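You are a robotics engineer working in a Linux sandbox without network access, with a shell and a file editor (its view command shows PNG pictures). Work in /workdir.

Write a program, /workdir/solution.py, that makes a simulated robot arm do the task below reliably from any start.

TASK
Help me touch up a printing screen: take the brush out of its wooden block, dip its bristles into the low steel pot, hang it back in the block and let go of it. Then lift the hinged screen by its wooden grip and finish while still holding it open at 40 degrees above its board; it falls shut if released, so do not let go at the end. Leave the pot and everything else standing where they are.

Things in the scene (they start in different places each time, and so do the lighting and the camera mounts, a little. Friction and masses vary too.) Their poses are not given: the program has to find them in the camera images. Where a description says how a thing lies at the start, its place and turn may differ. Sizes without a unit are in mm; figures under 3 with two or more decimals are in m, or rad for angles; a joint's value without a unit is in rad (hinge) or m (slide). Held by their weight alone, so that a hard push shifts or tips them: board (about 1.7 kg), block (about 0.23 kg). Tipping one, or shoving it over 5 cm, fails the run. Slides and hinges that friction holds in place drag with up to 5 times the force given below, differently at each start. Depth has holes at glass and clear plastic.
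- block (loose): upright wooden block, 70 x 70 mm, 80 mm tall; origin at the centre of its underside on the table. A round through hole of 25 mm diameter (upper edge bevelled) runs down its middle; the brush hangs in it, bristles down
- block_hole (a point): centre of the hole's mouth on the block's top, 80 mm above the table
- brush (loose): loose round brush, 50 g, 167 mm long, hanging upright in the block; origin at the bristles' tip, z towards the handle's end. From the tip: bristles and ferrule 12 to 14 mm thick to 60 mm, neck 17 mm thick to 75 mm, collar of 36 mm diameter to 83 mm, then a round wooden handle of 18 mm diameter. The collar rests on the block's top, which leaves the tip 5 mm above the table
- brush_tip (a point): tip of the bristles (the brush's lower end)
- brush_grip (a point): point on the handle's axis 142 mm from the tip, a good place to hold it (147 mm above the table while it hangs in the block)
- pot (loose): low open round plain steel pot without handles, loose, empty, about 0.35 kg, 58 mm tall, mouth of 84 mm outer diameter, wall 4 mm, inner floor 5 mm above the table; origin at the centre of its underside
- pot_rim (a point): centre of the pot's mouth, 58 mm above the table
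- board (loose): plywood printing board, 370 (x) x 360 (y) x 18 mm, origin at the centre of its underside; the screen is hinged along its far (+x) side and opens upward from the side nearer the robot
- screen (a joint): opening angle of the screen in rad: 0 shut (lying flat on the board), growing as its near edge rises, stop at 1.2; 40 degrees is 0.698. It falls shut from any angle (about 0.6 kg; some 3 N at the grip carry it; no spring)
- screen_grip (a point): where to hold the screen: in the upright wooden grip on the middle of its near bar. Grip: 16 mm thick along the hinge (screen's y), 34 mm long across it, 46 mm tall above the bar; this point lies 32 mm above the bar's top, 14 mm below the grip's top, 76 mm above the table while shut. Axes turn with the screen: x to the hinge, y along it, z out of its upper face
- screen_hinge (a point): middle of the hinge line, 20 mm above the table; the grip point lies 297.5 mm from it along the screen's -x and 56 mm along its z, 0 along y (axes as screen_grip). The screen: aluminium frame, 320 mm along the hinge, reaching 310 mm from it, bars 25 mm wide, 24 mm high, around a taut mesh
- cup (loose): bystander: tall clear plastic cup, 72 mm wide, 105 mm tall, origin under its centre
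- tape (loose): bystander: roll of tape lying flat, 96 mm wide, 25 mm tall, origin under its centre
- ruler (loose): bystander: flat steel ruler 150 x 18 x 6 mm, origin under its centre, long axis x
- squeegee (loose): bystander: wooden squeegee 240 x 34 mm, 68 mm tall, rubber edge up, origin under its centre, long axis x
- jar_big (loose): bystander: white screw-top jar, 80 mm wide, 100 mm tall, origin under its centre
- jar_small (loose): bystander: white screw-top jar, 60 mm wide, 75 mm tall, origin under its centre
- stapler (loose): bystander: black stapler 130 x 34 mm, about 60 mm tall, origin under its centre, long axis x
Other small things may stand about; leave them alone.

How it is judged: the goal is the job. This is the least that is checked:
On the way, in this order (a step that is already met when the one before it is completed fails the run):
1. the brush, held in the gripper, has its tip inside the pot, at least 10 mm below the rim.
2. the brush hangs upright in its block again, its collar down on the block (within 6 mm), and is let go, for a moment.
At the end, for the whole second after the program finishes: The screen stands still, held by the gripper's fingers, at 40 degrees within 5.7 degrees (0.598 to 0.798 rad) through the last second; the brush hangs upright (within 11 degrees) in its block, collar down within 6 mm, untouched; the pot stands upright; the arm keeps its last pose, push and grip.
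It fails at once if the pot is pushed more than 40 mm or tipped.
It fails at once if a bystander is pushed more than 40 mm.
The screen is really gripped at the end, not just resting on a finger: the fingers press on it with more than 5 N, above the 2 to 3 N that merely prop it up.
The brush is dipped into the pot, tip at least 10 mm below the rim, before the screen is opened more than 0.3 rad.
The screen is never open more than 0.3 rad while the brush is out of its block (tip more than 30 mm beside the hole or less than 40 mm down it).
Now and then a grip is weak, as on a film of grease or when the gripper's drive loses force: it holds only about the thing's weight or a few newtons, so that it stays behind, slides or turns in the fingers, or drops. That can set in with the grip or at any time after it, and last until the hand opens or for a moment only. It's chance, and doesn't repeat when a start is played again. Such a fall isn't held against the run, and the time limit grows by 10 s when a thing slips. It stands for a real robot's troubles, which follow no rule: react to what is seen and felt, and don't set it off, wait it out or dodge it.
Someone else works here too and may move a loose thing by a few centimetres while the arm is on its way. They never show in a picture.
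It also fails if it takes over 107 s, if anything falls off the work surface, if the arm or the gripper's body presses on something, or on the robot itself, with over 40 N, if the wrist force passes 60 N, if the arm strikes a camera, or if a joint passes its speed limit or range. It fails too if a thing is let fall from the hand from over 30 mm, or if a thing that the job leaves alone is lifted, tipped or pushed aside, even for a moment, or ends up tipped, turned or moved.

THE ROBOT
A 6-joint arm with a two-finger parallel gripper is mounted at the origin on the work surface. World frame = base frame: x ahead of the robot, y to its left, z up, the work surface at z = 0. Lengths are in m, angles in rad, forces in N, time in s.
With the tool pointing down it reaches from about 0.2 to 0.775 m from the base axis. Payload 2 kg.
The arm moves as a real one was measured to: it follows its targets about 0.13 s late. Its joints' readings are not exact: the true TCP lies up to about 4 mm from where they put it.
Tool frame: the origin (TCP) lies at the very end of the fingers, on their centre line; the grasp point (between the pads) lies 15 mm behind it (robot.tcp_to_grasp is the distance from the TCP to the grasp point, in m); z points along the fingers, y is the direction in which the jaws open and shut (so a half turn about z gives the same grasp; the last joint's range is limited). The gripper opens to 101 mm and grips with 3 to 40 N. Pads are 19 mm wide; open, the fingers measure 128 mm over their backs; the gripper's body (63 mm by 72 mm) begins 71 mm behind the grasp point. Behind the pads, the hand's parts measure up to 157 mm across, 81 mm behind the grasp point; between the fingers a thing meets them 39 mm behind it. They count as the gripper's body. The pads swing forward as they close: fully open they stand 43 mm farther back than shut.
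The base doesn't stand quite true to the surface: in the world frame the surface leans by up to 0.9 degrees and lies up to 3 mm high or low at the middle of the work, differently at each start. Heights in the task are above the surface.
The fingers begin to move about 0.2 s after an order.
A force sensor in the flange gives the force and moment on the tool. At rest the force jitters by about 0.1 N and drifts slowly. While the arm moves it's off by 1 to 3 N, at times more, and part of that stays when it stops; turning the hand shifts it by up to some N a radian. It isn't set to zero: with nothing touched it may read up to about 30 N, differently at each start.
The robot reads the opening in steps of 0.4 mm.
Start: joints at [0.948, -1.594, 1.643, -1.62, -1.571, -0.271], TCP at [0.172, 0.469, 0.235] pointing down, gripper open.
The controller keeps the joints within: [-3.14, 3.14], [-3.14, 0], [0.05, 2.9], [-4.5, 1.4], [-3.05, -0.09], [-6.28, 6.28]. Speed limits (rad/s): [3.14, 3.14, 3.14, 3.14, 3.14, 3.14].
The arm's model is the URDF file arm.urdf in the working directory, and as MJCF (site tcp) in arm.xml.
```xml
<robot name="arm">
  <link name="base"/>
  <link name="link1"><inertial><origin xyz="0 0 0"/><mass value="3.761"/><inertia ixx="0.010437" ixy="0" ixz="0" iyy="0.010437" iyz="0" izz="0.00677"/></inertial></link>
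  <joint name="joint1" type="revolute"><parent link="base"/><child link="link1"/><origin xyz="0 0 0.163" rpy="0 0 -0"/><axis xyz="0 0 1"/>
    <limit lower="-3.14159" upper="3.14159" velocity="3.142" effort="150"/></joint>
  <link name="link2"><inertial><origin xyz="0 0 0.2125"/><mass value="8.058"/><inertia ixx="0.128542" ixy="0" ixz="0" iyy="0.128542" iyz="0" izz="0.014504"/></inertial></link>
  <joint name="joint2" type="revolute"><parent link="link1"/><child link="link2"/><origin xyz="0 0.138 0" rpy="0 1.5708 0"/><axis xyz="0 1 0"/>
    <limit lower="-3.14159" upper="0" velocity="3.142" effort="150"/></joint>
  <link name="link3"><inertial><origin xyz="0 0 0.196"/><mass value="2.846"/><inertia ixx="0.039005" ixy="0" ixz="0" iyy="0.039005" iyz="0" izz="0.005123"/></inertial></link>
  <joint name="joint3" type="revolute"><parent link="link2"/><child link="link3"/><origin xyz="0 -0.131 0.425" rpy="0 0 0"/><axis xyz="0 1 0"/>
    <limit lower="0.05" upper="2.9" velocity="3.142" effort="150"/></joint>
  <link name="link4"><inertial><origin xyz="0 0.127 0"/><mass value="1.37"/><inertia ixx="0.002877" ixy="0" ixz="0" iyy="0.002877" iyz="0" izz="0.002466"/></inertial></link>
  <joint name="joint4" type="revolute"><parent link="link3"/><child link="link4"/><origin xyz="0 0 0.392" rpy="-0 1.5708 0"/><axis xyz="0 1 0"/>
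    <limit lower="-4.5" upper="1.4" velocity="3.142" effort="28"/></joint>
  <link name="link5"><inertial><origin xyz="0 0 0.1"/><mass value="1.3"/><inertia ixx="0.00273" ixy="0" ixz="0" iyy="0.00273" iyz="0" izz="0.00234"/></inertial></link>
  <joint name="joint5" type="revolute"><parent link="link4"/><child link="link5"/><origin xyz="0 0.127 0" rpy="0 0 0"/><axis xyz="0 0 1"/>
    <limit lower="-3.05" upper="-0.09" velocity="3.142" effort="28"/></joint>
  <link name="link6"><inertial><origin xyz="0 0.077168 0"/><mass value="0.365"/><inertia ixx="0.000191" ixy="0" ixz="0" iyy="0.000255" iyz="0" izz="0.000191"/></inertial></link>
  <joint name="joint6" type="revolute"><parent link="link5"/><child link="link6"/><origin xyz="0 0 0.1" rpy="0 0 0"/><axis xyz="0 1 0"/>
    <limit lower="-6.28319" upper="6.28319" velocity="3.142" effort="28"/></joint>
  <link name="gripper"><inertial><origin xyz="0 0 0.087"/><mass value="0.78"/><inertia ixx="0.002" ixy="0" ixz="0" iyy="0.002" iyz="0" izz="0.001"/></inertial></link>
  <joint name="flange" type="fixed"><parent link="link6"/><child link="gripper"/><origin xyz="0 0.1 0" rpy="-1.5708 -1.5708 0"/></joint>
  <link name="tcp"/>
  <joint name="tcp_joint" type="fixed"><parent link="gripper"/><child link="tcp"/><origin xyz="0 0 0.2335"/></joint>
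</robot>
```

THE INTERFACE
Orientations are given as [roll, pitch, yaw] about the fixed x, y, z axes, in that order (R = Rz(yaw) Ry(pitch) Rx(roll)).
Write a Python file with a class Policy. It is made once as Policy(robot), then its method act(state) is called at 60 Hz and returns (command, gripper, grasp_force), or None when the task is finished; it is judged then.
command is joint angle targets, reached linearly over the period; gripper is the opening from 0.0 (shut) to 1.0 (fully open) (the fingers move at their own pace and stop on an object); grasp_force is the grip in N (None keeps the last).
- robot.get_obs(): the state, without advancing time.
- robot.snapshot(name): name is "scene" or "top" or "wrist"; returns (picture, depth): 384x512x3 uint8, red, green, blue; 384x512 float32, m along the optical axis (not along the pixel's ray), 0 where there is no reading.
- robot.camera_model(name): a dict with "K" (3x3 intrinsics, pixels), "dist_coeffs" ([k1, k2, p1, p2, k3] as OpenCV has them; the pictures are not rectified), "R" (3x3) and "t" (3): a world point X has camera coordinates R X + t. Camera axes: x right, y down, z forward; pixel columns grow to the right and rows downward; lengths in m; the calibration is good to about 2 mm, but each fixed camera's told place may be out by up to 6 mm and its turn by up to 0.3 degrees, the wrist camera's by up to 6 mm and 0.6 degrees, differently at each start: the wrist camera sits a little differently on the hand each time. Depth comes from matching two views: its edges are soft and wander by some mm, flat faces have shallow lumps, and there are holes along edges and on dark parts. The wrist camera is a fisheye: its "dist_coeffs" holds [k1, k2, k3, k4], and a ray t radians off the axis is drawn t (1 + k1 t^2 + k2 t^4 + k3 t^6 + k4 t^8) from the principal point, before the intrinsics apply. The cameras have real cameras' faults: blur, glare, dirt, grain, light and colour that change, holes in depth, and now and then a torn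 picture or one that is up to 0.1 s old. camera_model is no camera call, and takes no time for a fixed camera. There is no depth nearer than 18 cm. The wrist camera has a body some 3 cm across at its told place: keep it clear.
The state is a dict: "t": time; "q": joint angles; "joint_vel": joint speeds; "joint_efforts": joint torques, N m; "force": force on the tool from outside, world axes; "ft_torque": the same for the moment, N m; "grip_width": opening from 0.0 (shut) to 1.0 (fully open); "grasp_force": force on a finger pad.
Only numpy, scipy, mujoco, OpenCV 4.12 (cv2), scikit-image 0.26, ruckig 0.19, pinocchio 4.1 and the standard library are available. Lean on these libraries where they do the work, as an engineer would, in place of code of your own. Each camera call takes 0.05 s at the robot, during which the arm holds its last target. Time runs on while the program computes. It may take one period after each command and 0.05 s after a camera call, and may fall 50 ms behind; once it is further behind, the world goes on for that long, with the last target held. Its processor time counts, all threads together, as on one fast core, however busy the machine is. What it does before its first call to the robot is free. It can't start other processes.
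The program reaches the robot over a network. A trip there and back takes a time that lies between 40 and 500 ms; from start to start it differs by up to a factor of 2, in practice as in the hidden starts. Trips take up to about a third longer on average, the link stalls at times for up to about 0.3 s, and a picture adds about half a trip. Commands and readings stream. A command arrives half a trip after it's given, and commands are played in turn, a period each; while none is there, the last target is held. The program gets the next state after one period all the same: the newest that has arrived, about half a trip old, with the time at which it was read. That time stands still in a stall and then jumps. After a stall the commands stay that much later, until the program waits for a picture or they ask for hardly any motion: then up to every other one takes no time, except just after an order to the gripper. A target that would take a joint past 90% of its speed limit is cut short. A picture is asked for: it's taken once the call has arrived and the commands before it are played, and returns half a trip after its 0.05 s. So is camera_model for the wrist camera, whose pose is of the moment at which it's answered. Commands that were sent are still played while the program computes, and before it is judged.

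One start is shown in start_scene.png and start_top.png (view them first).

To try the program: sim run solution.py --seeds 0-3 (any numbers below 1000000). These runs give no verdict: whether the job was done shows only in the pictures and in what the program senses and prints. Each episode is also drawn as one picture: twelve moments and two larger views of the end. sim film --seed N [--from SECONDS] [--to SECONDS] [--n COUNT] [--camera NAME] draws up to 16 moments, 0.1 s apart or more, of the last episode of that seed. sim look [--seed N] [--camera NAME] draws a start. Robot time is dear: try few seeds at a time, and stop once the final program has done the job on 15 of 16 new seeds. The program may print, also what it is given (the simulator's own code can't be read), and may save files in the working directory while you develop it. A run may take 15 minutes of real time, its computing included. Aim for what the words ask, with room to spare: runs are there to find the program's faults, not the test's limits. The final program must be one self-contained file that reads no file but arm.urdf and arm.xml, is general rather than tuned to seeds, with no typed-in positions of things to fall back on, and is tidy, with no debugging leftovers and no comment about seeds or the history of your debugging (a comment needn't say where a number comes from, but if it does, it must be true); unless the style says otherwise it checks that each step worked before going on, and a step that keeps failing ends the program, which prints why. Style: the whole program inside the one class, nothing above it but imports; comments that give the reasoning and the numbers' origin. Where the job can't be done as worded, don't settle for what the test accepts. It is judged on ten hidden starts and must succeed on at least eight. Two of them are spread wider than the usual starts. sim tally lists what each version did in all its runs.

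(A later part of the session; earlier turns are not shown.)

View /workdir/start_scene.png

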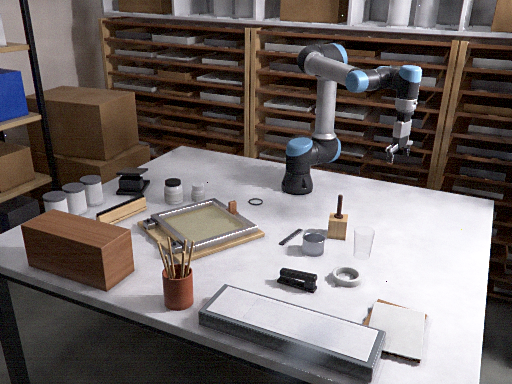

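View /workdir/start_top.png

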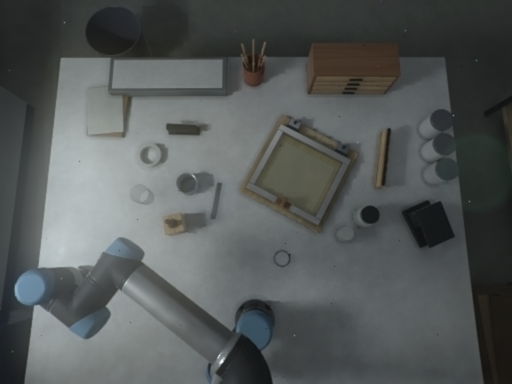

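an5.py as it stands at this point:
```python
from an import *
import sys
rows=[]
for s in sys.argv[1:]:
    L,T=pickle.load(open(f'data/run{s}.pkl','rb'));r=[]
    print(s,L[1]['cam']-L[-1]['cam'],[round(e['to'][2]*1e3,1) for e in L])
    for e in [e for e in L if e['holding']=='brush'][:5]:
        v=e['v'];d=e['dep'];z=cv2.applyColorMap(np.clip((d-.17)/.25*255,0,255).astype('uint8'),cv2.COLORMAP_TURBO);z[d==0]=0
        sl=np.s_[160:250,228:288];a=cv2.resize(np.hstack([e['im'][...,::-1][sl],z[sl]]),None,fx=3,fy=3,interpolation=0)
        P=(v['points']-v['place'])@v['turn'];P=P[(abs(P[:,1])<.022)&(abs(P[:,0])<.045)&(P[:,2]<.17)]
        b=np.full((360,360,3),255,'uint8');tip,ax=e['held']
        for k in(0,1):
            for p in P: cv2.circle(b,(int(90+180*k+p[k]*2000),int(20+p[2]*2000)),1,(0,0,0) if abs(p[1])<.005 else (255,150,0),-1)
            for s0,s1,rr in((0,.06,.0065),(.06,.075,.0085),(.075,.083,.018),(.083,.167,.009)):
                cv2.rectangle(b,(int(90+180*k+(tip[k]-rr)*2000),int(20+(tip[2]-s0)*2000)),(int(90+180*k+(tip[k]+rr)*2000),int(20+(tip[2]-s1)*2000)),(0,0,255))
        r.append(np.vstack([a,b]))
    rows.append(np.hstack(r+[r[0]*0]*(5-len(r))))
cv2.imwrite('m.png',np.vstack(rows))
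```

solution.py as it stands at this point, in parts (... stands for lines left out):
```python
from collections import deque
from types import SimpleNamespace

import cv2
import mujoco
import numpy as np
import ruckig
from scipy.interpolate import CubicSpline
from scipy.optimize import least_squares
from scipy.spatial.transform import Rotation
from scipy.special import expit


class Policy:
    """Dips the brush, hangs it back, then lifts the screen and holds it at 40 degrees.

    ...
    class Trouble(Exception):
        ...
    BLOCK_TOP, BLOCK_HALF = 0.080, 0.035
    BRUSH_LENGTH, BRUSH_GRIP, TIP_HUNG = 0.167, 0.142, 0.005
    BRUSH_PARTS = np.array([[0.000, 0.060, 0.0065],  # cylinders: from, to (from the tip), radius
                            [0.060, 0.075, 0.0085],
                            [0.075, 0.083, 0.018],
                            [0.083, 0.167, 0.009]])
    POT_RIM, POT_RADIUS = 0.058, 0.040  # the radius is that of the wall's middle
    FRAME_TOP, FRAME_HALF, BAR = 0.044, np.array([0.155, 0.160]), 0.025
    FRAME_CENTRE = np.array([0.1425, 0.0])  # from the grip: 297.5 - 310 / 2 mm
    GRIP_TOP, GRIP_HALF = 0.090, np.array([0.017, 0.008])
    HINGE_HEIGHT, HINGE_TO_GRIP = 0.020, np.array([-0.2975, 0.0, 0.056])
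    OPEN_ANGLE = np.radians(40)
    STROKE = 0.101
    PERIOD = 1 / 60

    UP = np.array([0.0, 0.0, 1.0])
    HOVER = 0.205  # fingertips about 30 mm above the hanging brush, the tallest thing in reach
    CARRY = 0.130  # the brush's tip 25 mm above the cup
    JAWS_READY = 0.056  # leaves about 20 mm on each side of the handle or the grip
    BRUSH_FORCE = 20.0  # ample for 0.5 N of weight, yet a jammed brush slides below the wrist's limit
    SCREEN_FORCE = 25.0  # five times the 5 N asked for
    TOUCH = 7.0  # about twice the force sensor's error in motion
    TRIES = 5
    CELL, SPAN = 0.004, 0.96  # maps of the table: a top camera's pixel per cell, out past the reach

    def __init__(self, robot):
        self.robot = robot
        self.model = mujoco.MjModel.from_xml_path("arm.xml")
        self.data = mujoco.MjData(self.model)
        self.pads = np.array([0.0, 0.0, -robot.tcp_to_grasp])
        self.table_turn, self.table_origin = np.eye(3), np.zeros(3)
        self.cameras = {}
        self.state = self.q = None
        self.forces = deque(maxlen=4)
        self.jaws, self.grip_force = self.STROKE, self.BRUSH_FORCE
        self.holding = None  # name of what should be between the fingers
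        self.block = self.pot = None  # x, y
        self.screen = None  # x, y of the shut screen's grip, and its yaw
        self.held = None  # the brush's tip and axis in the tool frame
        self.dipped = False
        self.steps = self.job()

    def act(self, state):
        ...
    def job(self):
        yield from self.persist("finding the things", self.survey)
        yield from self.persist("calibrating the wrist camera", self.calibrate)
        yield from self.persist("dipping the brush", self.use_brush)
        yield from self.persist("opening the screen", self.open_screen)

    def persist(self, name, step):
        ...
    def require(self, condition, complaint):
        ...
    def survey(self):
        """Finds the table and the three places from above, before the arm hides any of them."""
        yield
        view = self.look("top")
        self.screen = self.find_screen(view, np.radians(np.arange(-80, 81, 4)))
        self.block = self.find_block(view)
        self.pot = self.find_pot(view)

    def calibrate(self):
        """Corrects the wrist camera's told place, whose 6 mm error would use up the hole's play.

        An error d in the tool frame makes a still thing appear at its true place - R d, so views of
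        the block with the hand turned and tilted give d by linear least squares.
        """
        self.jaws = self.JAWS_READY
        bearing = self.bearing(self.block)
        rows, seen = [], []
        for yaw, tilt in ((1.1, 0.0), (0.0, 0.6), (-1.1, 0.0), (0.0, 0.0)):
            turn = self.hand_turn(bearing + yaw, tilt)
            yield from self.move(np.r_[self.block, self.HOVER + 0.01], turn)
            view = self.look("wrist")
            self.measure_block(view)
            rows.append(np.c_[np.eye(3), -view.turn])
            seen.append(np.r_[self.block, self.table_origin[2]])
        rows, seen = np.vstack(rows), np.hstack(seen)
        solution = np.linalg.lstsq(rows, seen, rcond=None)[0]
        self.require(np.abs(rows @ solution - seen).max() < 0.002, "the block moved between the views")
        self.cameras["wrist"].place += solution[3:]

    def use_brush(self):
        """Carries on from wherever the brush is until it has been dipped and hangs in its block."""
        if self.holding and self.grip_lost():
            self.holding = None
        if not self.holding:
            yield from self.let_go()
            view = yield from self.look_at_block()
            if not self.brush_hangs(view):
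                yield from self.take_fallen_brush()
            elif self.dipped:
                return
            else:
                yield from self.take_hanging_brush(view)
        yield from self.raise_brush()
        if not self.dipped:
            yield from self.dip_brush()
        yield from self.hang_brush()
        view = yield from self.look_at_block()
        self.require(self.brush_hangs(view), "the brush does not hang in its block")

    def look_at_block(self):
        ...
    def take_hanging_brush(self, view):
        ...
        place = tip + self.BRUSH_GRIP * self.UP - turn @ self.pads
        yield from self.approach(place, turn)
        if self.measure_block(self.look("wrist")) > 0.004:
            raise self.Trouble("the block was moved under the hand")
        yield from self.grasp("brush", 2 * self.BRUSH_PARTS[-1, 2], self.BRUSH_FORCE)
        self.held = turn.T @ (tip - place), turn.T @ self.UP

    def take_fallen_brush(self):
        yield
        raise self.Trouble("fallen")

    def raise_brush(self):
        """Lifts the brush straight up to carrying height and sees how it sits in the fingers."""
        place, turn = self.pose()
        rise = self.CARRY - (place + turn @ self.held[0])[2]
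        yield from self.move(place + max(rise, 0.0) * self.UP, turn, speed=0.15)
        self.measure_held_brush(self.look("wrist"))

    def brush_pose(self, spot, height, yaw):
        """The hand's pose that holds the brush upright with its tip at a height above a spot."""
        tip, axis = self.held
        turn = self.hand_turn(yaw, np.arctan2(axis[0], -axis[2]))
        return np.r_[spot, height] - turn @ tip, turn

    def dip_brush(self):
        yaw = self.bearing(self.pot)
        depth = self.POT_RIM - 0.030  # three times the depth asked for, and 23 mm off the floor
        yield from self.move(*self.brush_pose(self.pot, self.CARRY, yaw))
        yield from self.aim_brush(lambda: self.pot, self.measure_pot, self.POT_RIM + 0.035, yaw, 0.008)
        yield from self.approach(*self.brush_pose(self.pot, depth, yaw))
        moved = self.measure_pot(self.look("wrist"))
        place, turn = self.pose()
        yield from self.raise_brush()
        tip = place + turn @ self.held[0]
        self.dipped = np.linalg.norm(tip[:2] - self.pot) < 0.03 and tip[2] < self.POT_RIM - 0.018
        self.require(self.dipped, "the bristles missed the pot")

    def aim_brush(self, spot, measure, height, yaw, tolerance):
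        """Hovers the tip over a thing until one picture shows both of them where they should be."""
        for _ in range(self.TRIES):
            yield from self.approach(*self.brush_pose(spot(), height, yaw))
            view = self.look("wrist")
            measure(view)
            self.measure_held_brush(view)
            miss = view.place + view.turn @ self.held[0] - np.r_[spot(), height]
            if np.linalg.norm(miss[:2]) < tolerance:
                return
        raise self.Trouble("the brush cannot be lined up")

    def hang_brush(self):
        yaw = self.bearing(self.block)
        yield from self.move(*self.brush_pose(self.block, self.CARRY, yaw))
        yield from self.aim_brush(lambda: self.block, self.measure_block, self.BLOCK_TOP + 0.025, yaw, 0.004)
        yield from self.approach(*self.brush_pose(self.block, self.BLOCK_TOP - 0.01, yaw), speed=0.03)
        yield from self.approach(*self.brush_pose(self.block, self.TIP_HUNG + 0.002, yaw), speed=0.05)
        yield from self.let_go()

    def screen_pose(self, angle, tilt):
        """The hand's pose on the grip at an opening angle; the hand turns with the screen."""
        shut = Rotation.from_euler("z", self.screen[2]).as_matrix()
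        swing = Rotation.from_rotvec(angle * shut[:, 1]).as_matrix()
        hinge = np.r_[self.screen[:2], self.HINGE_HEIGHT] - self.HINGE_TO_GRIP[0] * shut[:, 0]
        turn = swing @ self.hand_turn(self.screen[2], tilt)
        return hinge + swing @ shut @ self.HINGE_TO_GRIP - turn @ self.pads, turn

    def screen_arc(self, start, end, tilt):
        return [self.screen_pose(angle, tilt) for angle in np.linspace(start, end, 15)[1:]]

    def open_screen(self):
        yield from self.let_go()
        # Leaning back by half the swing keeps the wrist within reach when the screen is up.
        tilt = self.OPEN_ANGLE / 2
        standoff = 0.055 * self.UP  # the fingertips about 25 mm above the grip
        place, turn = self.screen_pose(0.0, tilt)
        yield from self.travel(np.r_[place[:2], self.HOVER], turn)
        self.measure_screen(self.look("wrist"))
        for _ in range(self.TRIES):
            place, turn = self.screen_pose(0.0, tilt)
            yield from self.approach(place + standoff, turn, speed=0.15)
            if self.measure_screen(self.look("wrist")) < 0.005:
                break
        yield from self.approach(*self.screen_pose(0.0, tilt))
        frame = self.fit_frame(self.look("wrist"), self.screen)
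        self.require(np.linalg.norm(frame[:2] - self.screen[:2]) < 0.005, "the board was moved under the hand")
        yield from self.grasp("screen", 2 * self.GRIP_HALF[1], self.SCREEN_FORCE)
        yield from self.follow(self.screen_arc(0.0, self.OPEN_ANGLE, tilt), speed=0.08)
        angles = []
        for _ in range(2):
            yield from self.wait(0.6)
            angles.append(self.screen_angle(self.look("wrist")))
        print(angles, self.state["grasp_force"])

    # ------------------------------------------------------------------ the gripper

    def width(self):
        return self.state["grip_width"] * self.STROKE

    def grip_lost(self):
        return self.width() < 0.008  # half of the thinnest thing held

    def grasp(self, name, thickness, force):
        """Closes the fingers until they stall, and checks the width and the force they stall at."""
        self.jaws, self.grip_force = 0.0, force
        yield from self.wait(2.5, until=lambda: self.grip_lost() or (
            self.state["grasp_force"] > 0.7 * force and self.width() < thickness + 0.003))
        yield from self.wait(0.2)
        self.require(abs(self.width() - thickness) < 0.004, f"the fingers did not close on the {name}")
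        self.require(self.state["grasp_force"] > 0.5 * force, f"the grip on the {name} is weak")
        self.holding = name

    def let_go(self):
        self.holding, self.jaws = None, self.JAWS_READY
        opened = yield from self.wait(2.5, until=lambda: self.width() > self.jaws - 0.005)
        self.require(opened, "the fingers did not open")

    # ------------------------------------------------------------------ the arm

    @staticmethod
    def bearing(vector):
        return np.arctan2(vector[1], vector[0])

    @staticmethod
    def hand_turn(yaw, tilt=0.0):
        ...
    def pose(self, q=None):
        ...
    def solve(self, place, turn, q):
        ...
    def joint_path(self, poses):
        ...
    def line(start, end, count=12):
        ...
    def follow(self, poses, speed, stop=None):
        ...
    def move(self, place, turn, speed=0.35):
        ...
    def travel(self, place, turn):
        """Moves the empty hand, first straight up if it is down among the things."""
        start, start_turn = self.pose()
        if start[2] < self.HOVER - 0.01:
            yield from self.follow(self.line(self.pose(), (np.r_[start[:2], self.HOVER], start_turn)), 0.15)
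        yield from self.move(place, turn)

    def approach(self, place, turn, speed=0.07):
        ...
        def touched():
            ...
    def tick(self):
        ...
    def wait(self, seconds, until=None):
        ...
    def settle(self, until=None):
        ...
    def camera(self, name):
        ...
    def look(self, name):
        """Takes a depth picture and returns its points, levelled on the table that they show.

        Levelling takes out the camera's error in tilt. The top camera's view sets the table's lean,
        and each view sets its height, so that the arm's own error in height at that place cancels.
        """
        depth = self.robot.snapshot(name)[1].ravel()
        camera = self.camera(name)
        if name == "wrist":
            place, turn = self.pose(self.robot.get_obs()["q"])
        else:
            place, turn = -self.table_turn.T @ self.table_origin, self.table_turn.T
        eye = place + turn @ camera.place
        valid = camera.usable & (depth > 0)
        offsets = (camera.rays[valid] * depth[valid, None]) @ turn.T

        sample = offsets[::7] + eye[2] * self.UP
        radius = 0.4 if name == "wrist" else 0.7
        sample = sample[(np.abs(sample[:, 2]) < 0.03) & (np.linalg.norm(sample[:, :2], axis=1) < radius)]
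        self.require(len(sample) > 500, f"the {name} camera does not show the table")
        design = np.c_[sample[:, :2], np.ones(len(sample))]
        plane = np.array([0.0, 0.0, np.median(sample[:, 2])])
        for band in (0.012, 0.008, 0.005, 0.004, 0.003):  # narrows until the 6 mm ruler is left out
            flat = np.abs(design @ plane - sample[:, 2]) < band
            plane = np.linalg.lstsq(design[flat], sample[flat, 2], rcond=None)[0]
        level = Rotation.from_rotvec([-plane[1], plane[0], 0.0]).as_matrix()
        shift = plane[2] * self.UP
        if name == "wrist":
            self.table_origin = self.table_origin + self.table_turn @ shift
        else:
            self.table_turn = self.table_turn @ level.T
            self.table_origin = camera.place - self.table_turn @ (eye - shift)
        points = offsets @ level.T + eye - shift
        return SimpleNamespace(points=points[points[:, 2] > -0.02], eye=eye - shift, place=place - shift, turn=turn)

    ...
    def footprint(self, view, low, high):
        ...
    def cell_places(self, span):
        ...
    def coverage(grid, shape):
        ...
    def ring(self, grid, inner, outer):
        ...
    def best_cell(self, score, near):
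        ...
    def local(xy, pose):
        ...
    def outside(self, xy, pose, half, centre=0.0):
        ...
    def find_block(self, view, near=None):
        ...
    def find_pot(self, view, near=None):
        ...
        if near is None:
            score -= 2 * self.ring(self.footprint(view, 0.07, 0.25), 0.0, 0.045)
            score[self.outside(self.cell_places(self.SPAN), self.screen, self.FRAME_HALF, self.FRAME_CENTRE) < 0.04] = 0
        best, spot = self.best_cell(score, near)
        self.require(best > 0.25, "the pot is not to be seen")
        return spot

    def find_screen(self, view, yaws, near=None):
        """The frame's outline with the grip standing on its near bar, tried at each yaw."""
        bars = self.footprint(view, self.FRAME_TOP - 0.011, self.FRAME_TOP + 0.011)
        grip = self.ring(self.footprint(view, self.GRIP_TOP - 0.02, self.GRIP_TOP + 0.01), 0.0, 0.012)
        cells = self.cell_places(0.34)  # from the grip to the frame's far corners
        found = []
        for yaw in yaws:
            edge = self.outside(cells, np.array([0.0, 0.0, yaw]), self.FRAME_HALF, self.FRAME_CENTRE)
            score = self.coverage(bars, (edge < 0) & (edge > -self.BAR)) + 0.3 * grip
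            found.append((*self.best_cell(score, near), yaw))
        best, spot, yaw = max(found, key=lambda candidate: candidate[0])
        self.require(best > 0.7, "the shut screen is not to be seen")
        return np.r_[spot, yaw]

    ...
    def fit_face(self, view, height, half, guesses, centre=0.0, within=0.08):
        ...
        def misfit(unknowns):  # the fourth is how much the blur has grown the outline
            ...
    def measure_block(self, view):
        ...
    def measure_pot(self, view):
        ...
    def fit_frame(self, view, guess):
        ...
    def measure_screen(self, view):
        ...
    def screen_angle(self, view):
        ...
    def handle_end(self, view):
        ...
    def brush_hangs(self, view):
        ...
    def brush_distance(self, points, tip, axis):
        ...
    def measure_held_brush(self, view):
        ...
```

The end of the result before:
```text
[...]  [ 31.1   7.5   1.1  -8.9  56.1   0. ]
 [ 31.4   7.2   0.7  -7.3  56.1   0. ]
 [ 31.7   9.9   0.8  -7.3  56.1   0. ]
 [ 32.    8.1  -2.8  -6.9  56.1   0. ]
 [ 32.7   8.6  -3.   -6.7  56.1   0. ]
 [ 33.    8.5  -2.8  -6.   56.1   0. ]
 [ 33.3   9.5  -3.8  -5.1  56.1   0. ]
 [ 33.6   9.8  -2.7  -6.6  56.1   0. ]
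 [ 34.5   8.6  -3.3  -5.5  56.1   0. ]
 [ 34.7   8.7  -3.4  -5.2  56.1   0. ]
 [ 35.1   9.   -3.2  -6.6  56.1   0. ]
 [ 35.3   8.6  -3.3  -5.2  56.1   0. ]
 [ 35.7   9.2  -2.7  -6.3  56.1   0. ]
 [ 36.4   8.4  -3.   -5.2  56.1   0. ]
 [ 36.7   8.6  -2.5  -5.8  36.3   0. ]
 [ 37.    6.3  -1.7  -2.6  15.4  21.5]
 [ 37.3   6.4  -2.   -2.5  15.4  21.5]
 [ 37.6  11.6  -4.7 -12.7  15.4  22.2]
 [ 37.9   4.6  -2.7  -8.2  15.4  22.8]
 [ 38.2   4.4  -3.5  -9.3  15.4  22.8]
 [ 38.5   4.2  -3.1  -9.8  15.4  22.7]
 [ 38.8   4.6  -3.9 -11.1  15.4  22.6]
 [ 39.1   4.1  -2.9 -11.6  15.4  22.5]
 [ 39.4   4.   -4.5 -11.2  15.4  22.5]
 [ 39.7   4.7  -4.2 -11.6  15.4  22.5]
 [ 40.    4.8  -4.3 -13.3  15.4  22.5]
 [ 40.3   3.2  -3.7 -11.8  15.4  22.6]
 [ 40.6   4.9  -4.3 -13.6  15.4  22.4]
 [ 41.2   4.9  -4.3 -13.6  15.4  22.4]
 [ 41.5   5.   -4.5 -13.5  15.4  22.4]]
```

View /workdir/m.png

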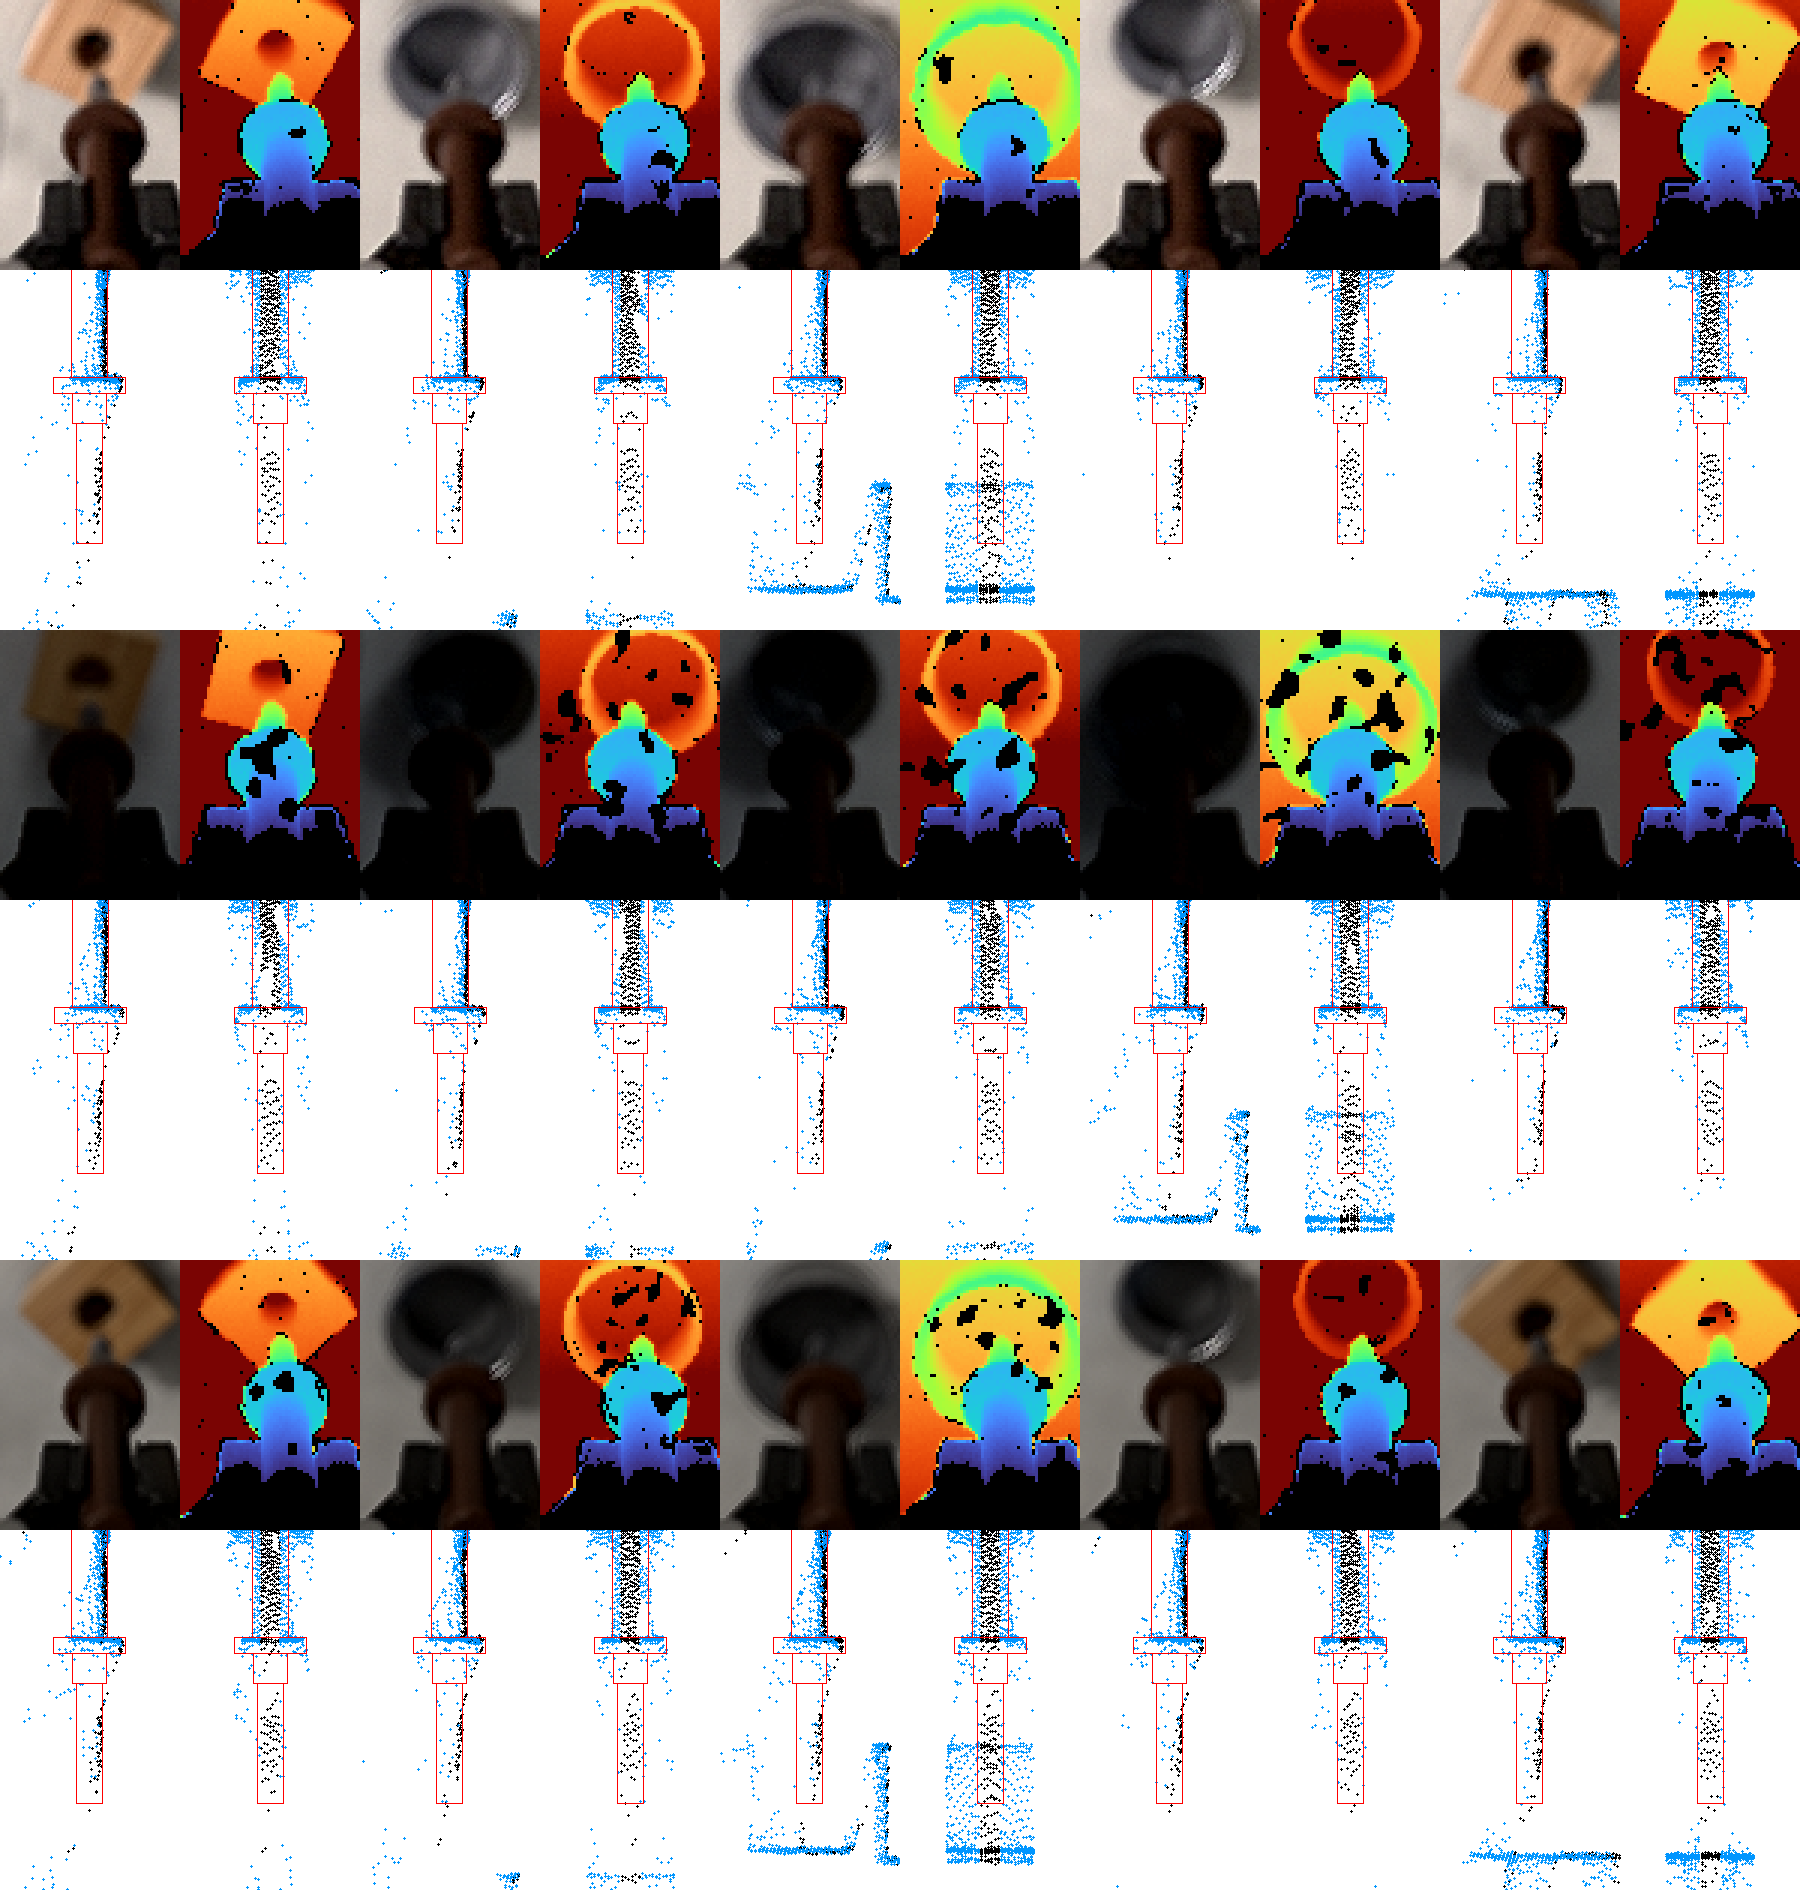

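```bash
cd /workdir; cat > ed.py <<'E'
import re
S=open('solution.py').read()
def rep(a,b):
    global S
    assert S.count(a)==1,(S.count(a),a); S=S.replace(a,b)
def meth(name,new):
    global S
    m=re.search(r'(    @staticmethod\n)?    def %s\(.*?(?=\n    def |\n    @|\n    # ---|\Z)'%name,S,re.S); assert m,name
    S=S[:m.start()]+new.strip('\n')+'\n'+S[m.end():]
def save(): open('solution.py','w').write(S)
E
cat > e1.py <<'E'
from ed import *
rep("from scipy.spatial.transform","from scipy.spatial import cKDTree\nfrom scipy.spatial.transform")
rep("    STROKE = 0.101\n","    CUP_TOP, CUP_RADIUS = 0.105, 0.036\n    STROKE, PAD_HALF = 0.101, 0.0095\n")
rep("CARRY = 0.130  # the brush's tip 25 mm above the cup","CARRY = 0.145  # the brush's tip clears the cup even after sliding all 40 mm out of the fingers")
rep("    BRUSH_FORCE =","    JAWS_NARROW = 0.038  # 10 mm on each side, for a fallen brush that lies near other things\n    BRUSH_FORCE =")
rep("        self.dipped = False\n","        self.dipped = False\n        self.scenery = self.cup = None  # points on the other things, for picking up a fallen brush\n")
rep("        self.pot = self.find_pot(view)\n","        self.pot = self.find_pot(view)\n        self.cup = self.find_cup(view)\n")
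rep("rows, seen = [], []","rows, seen, points = [], [], []")
rep("            rows.append(","            points.append(view.points[view.points[:, 2] > 0.005])\n            rows.append(")
rep("""place += solution[3:]
""","""place += solution[3:]
        points = np.vstack(points)[::3]
        self.scenery = points[cKDTree([self.block, self.pot]).query(points[:, :2])[0] > 0.06]
""")
meth('take_fallen_brush','''
    def take_fallen_brush(self):
        """Finds a dropped brush, waits until it has stopped rolling, and grasps its handle."""
        spot, height, last = (self.block + self.pot) / 2, self.HOVER + 0.05, None
        for _ in range(self.TRIES + 2):
            turn = self.hand_turn(self.bearing(spot))
            yield from self.travel(np.r_[spot - (turn @ self.cameras["wrist"].place)[:2], height], turn)
            view = self.look("wrist")
            tip, axis = self.find_fallen_brush(view)
            ends = np.array([tip, tip + self.BRUSH_LENGTH * axis])
            if last is not None and np.abs(ends - last).max() < 0.004:
                break
            spot, height, last = ends.mean(axis=0)[:2], self.HOVER, ends
        else:
            raise self.Trouble("the fallen brush does not lie still")
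        others = view.points[view.points[:, 2] > 0.005]
        others = others[self.brush_distance(others, tip, axis) > 0.008]
        place, turn = self.plan_pickup(tip, axis, np.vstack([others, self.cup]))
        yield from self.move(np.r_[place[:2], self.HOVER], turn)
        yield from self.approach(place + 0.025 * self.UP, turn, speed=0.12)
        self.jaws = self.JAWS_NARROW
        yield from self.approach(place, turn, speed=0.025)
        yield from self.grasp("brush", 2 * self.BRUSH_PARTS[-1, 2], self.BRUSH_FORCE)
        self.held = turn.T @ (tip - place), turn.T @ axis

    def plan_pickup(self, tip, axis, obstacles):
        """A reachable, free grasp on the handle, with the bristles on the camera's side.

        The hand leans towards the handle's end. At 45 degrees it shares a lying brush's quarter
        turn evenly between picking it up and hanging it; less lean is taken only if need be.
        """
        for lean in np.minimum(np.radians([45, 35, 25, 12, 0]), np.arccos(axis[2])):
            turn = self.hand_turn(self.bearing(-axis), lean)
            for along in (0.138, 0.125, 0.152, 0.110):  # between the collar and the handle's end
                point = tip + along * axis
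                lowest = 0.003 + self.PAD_HALF * np.sin(lean)  # the pads' corners 3 mm off the table
                place = point + min(-self.pads[2], (point[2] - lowest) / np.cos(lean)) * turn[:, 2]
                above = np.r_[place[:2], self.HOVER], turn
                descent = self.line(above, (place, turn))
                if (min(self.clearance(obstacles, *pose) for pose in descent) > 0.003
                        and self.joint_path(self.line(self.pose(), above) + descent) is not None):
                    return place, turn
        raise self.Trouble("the fallen brush cannot be reached without touching something else")
''')
rep("""        yield from self.move(np.r_[place[:2], self.HOVER], turn)
        yield from self.approach(place + 0.025 * self.UP, turn, speed=0.12)
        self.jaws = self.JAWS_NARROW
""","""        self.jaws = self.JAWS_NARROW
        yield from self.move(np.r_[place[:2], self.HOVER], turn)
        yield from self.approach(place + 0.025 * self.UP, turn, speed=0.12)
""")
meth('raise_brush','''
    def raise_brush(self):
        """Lifts the brush to carrying height; returns how far it has shifted in the fingers."""
        place, turn = self.pose()
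        tip, axis = self.held[0], turn @ self.held[1]
        rise = self.CARRY + np.linalg.norm(tip - self.pads) - (place + turn @ self.pads)[2]
        way = axis / axis[2] if axis[2] > 0.95 else self.UP  # a steep brush may be in the hole
        yield from self.move(place + max(rise, 0.0) * way, turn, speed=0.15)
        return self.measure_held_brush(self.look("wrist"))
''')
meth('brush_pose','''
    def slant(self):
        """The angle between the held brush and the fingers."""
        return np.arctan2(-self.held[1][0], -self.held[1][2])

    def brush_pose(self, spot, height, yaw):
        """The hand's pose that holds the brush upright with its tip at a height above a spot."""
        turn = self.hand_turn(yaw, -self.slant())
        return np.r_[spot, height] - turn @ self.held[0], turn

    def viewpoint(self, spot, yaw):
        """A steeply tilted hand stands back to look, or the thing would be too near for depth."""
        return spot + (0.07 if self.slant() > 0.9 else 0.0) * np.array([np.cos(yaw), np.sin(yaw)])

    def carry_brush(self, spot):
        """Brings the brush over a spot; returns a yaw at which the hand is free to go down there."""
        obstacles = np.vstack([self.scenery, self.cup])
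        obstacles = obstacles[obstacles[:, 2] > 0.03]
        # A tilted hand has the most reach with its wrist on the robot's side, hence the half turn.
        first = self.bearing(spot) + (np.pi if self.slant() > 0.3 else 0.0)
        for yaw in first + np.radians([0, 30, -30, 60, -60, 90, -90, 120, -120, 150, -150, 180]):
            above = self.brush_pose(self.viewpoint(spot, yaw), self.CARRY, yaw)
            down = self.brush_pose(spot, self.TIP_HUNG, yaw)
            if (self.clearance(obstacles, *down) > 0.012
                    and self.joint_path(self.line(self.pose(), above) + self.line(above, down)) is not None):
                yield from self.move(*above)
                return yaw
        raise self.Trouble("there is no room for the hand to lower the brush")
''')
meth('dip_brush','''
    def dip_brush(self):
        yaw = yield from self.carry_brush(self.pot)
        yield from self.aim_brush(lambda: self.pot, self.measure_pot, self.POT_RIM + 0.04, yaw, 0.012)
        # 30 mm below the rim is three times the depth asked for, and 23 mm off the pot's floor.
        yield from self.approach(*self.brush_pose(self.pot, self.POT_RIM - 0.030, yaw))
        if self.slant() < 0.3:  # a tilted hand's camera is too near the pot down here
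            self.measure_pot(self.look("wrist"))
        place, turn = self.pose()
        yield from self.raise_brush()
        tip = place + turn @ self.held[0]
        self.dipped = np.linalg.norm(tip[:2] - self.pot) < 0.028 and tip[2] < self.POT_RIM - 0.018
        self.require(self.dipped, "the bristles were not well inside the pot")
''')
meth('aim_brush','''
    def aim_brush(self, spot, measure, height, yaw, tolerance):
        """Hovers the tip over a thing, once one picture shows both where they were thought to be."""
        for _ in range(self.TRIES):
            yield from self.approach(*self.brush_pose(self.viewpoint(spot(), yaw), height, yaw), speed=0.12)
            view = self.look("wrist")
            if max(measure(view), self.measure_held_brush(view)) < tolerance:
                yield from self.approach(*self.brush_pose(spot(), height, yaw))
                return
        raise self.Trouble("the brush cannot be lined up")
''')
meth('hang_brush','''
    def hang_brush(self):
        yaw = yield from self.carry_brush(self.block)
        yield from self.aim_brush(lambda: self.block, self.measure_block, self.BLOCK_TOP + 0.025, yaw, 0.006)
        # A touch is felt some 0.4 s late, so the tip enters slowly and only 10 mm at first.
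        yield from self.approach(*self.brush_pose(self.block, self.BLOCK_TOP - 0.01, yaw), speed=0.035)
        yield from self.approach(*self.brush_pose(self.block, self.TIP_HUNG + 0.002, yaw), speed=0.06)
        yield from self.let_go()
''')
meth('open_screen','''
    def open_screen(self):
        yield from self.take_screen()
        yield from self.follow(self.screen_arc(0.0, self.OPEN_ANGLE), speed=0.08)
        # Two looks a second apart tell a screen that stands still from one that creeps out.
        angles = []
        for _ in range(2):
            yield from self.wait(0.6)
            angles.append(self.screen_angle(self.look("wrist")))
        yield from self.tick()
        sag = self.OPEN_ANGLE - angles[1]
        if (abs(sag) < 0.04 and abs(angles[1] - angles[0]) < 0.004
                and self.state["grasp_force"] > self.SCREEN_FORCE / 2):
            print(f"Done: holding the screen at {np.degrees(angles[1]):.1f} degrees"
                  f" with {self.state['grasp_force']:.0f} N.")
            return
        # Having sagged in the fingers, the screen reaches its board that much sooner.
        yield from self.follow(self.screen_arc(self.OPEN_ANGLE, np.fmax(sag, 0.0) + 0.015), speed=0.12)
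        raise self.Trouble("the screen is not held firmly at its angle")

    def take_screen(self):
        yield from self.let_go()
        place, turn = self.screen_pose(0.0)
        yield from self.travel(np.r_[place[:2], self.HOVER], turn)
        self.measure_screen(self.look("wrist"))
        for _ in range(self.TRIES):
            place, turn = self.screen_pose(0.0)
            yield from self.approach(place + 0.055 * self.UP, turn, speed=0.15)  # about 25 mm above the grip
            if self.measure_screen(self.look("wrist")) < 0.005:
                break
        else:
            raise self.Trouble("the board does not stay in one place")
        yield from self.approach(*self.screen_pose(0.0))
        frame = self.fit_frame(self.look("wrist"), self.screen)  # the grip is now too near for depth
        self.require(np.linalg.norm(frame[:2] - self.screen[:2]) < 0.005, "the board was moved under the hand")
        yield from self.grasp("screen", 2 * self.GRIP_HALF[1], self.SCREEN_FORCE)
''')
rep('''def screen_pose(self, angle, tilt):
        """The hand's pose on the grip at an opening angle; the hand turns with the screen."""''','''def screen_pose(self, angle):
        """The hand's pose on the grip at an opening angle.

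        The hand turns with the screen, so the grip need not twist in the pads. It starts leaning
        back by half the swing, which keeps the wrist within reach when the screen is up.
        """''')
rep("self.hand_turn(self.screen[2], tilt)","self.hand_turn(self.screen[2], self.OPEN_ANGLE / 2)")
rep("start, end, tilt):","start, end):"); rep("self.screen_pose(angle, tilt)","self.screen_pose(angle)")
meth('let_go','''
    def let_go(self):
        """Opens the fingers; among other things only as far as was found free for the grasp."""
        self.holding = None
        self.jaws = self.JAWS_READY if self.pose()[0][2] > self.CUP_TOP else self.JAWS_NARROW
        opened = yield from self.wait(2.5, until=lambda: self.width() > self.jaws - 0.005)
        self.require(opened, "the fingers did not open")
''')
rep("""start_turn)), 0.15)
""","""start_turn)), 0.15)
        self.jaws = self.JAWS_READY
""")
meth('line','''
    def line(self, start, end, count=12):
        """Evenly spaced poses on the straight way between two, without the first."""
        yaws = [self.bearing(turn[:, 1]) + np.pi / 2 for _, turn in (start, end)]
        tilts = [np.arctan2(turn[2, 0], -turn[2, 2]) for _, turn in (start, end)]
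        swing = (yaws[1] - yaws[0] + np.pi) % (2 * np.pi) - np.pi
        if abs(swing) > 0.5 and abs(self.q[5] - swing) > 4.5:  # the long way round unwinds the last joint
            swing -= np.copysign(2 * np.pi, swing - self.q[5])
        return [(start[0] + s * (end[0] - start[0]),
                 self.hand_turn(yaws[0] + s * swing, tilts[0] + s * (tilts[1] - tilts[0])))
                for s in np.linspace(0, 1, count + 1)[1:]]

    def clearance(self, points, place, turn):
        """The least distance from points to boxes around the hand with its jaws narrowly open."""
        boxes = np.array([  # centre x, z and half sizes x, y, z in the tool frame
            [0.0, -0.015, 0.010, 0.033, 0.015],  # fingertips
            [0.0, -0.045, 0.016, 0.046, 0.015],  # fingers
            [0.0, -0.090, 0.020, 0.062, 0.030],  # their linkage
            [0.0, -0.160, 0.038, 0.040, 0.075],  # gripper's body
            [0.06, -0.175, 0.060, 0.025, 0.025],  # camera
            [0.0, -0.320, 0.060, 0.060, 0.085]])  # wrist
        inside = (points - place) @ turn
        inside = inside[(np.abs(inside[:, 0]) < 0.15) & (np.abs(inside[:, 1]) < 0.09) & (inside[:, 2] < 0.03)]
        gaps = np.abs(inside[:, None] - np.insert(boxes[:, :2], 1, 0.0, axis=1)) - boxes[:, 2:]
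        return np.linalg.norm(np.maximum(gaps, 0), axis=2).min(initial=0.03)
''')
rep("""        return SimpleNamespace(points=points[points[:, 2] > -0.02], eye=eye - shift, place=place - shift, turn=turn)
""","""        return SimpleNamespace(points=points[points[:, 2] > -0.02], blind_rays=camera.rays[depth == 0] @ (level @ turn).T,
                               eye=eye - shift, place=place - shift, turn=turn)
""")
rep("    def find_screen(",'''    def find_cup(self, view):
        """Points around the clear cup, which shows only as a patch of its size without depth."""
        crossings = view.eye + view.blind_rays * ((self.CUP_TOP / 2 - view.eye[2]) / view.blind_rays[:, 2:])
        holes = self.footprint(SimpleNamespace(points=crossings), 0.0, self.CUP_TOP)
        best, spot = self.best_cell(self.ring(holes, 0.02, 0.04) - 2 * self.ring(holes, 0.065, 0.08), None)
        if best < 0.4:
            return np.empty((0, 3))
        angle, height = np.mgrid[0:2 * np.pi:40j, 0:self.CUP_TOP:12j].reshape(2, -1)
        radius = self.CUP_RADIUS + 0.008  # allows for the top camera's error
        return np.c_[spot + radius * np.c_[np.cos(angle), np.sin(angle)], height]

    def find_screen(''')
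meth('measure_held_brush','''
    def fit_brush(self, points, place_brush, guesses):
        """Fits place_brush(unknowns) -> (tip, axis) to points, starting from the best guess.

        The loss is robust, since soft depth edges scatter stray points behind the brush.
        """
        def misfit(unknowns):
            return self.brush_distance(points, *place_brush(unknowns))

        start = min(guesses, key=lambda guess: np.log1p((misfit(guess) / 0.003) ** 2).sum())
        fit = least_squares(misfit, start, loss="cauchy", f_scale=0.0015, x_scale="jac", max_nfev=25, ftol=1e-4)
        return SimpleNamespace(pose=place_brush(fit.x), cost=fit.cost, close=np.abs(fit.fun) < 0.003)

    def measure_held_brush(self, view):
        """Updates how the brush sits in the fingers and returns how far that moved its tip.

        Between flat pads it can only slide and turn in the jaws' middle plane.
        """
        if self.slant() > 1.05:  # too near the camera for depth: the pose at the grasp has to do
            return 0.0
        points = (view.points[view.points[:, 2] > self.GRIP_TOP + 0.003] - view.place) @ view.turn
        reach = np.linalg.norm(points - self.pads, axis=1)
        points = points[(np.abs(points[:, 1]) < 0.02) & (points[:, 2] > 0.003) & (reach < 0.18)]
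        self.require(len(points) > 60, "the brush is not to be seen in the fingers")

        def place_brush(unknowns):
            slant, along, aside = unknowns
            axis = -np.array([np.sin(slant), 0.0, np.cos(slant)])
            return self.pads - along * axis + aside * np.cross(axis, [0.0, 1.0, 0.0]), axis

        ahead = points - self.pads
        slant = np.median(np.arctan2(ahead[:, 0], ahead[:, 2]))
        guesses = [(slant + turn, along, 0.0) for turn in (-0.2, -0.1, 0.0, 0.1) for along in np.arange(0.10, 0.185, 0.005)]
        fit = self.fit_brush(points, place_brush, guesses)
        self.require(fit.close.mean() > 0.6, "what is in the fingers does not look like the brush")
        before, self.held = self.held, fit.pose
        return np.linalg.norm(self.held[0] - before[0])

    def find_fallen_brush(self, view):
        """The brush's tip and axis, from the points that belong to none of the things seen before."""
        points = view.points[(view.points[:, 2] > 0.008) & (view.points[:, 2] < self.HOVER - 0.01)]
        points = points[np.linalg.norm(points[:, :2] - view.eye[:2], axis=1) < 0.4]
        points = points[cKDTree(self.scenery).query(points, distance_upper_bound=0.008)[0] > 0.008]
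        self.measure_pot(view)
        from_block, from_pot = (np.linalg.norm(points[:, :2] - spot, axis=1) for spot in (self.block, self.pot))
        points = points[((from_block > 0.053) | (points[:, 2] > self.BLOCK_TOP + 0.004))
                        & ((np.abs(from_pot - self.POT_RADIUS) > 0.008) | (points[:, 2] > self.POT_RIM + 0.003))
                        & ((from_pot > self.POT_RADIUS) | (points[:, 2] > 0.012))]
        self.require(len(points) > 60, "the brush is nowhere to be seen")

        # The line through two points that has the most others within a handle's radius (RANSAC).
        def near_line(pair):
            way = pair[1] - pair[0]
            return ((np.linalg.norm(np.cross(points - pair[0], way), axis=1) < 0.009 * np.linalg.norm(way))
                    & (np.linalg.norm(points - pair.mean(axis=0), axis=1) < 0.1))

        core = points[max(map(near_line, np.random.default_rng(0).choice(points, (200, 2))), key=np.sum)]
        centre = core.mean(axis=0)
        frame = np.linalg.svd(core - centre, full_matrices=False)[2]
        offsets = (points - centre) @ frame.T
        points = points[(np.abs(offsets[:, 0]) < 0.14) & (np.linalg.norm(offsets[:, 1:], axis=1) < 0.025)]
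        sight = centre - view.eye
        centre = centre + 0.006 * sight / np.linalg.norm(sight)  # from the side that is seen to the axis

        def place_brush(unknowns, sense):
            axis = sense * frame[0] + unknowns[3:] @ frame[1:]
            axis = axis / np.linalg.norm(axis)
            return centre + unknowns[1:3] @ frame[1:] - unknowns[0] * axis, axis

        guesses = [np.r_[along, np.zeros(4)] for along in np.arange(0.03, 0.145, 0.004)]
        fits = [self.fit_brush(points, partial(place_brush, sense=sense), guesses) for sense in (1, -1)]
        fit = min(fits, key=lambda fit: fit.cost)
        self.dbg = [(round(f.cost * 1e6), f.close.sum(), round(f.close.mean(), 2)) for f in fits]
        self.require(fit.close.sum() > 50 and fit.close.mean() > 0.6, "nothing on the table looks like the brush")
        return fit.pose
''')
rep("from types","from functools import partial\nfrom types")
save()
E
python e1.py
cat >> wrap.txt <<'E'
_tr('find_fallen_brush',lambda s:getattr(s,'dbg',''))
E
cat > rp.py <<'E'
import pickle,numpy as np,time,sys,cv2
from types import SimpleNamespace as N
from solution import Policy
np.set_printoptions(precision=4,suppress=True,linewidth=170,legacy='1.25')
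def load(s): return pickle.load(open(f'data/run{s}.pkl','rb'))
def setup(e):
    P=Policy(N(tcp_to_grasp=.015))
    for k in('held','block','pot','screen','q'): setattr(P,k,e[k])
    P.table_turn,P.table_origin=e['tt'],e['to']
    return P,N(**{k:np.float64(x) for k,x in e['v'].items()})
E
python - <<'E'
from rp import *
for s in range(4):
    for e in load(s)[0]:
        if e['holding']=='brush' and e['who']!='dip_brush':
            P,v=setup(e);t=time.process_time();P.measure_held_brush(v);print(s,e['who'],(P.held[0]-e['held'][0])*1e3,np.degrees(P.slant()).round(2),round(time.process_time()-t,3))
E
```

```text
0 raise_brush [-1.5692 -0.     -7.5062] -0.36 0.025
0 aim_brush [-0.9801 -0.     -7.5471] -0.03 0.024
0 raise_brush [-1.283  -0.     -7.6077] -0.25 0.024
0 aim_brush [-1.2371 -0.     -7.5441] -0.19 0.023
1 raise_brush [-1.6012 -0.     -0.0078] -0.45 0.021
1 aim_brush [-0.4915 -0.     -7.6659] -0.18 0.022
1 aim_brush [-0.2455 -0.     -7.678 ] 0.08 0.023
1 raise_brush [-0.282 -0.    -7.753] 0.03 0.026
1 aim_brush [-1.0208 -0.     -7.9354] -0.15 0.023
2 raise_brush [-1.1941 -0.      0.9309] 0.07 0.023
2 aim_brush [-1.0649 -0.     -7.1511] 0.27 0.021
2 raise_brush [-0.7935 -0.     -7.1146] 0.33 0.023
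2 aim_brush [-1.1694 -0.      1.0422] 0.12 0.023
3 raise_brush [ 0.3146  0.     -0.0596] 0.22 0.027
3 aim_brush [-0.1313  0.     -0.2569] 0.09 0.024
3 raise_brush [ 0.9576  0.     -8.2226] 0.33 0.021
3 aim_brush [ 0.4903  0.     -8.1361] 0.48 0.023
```

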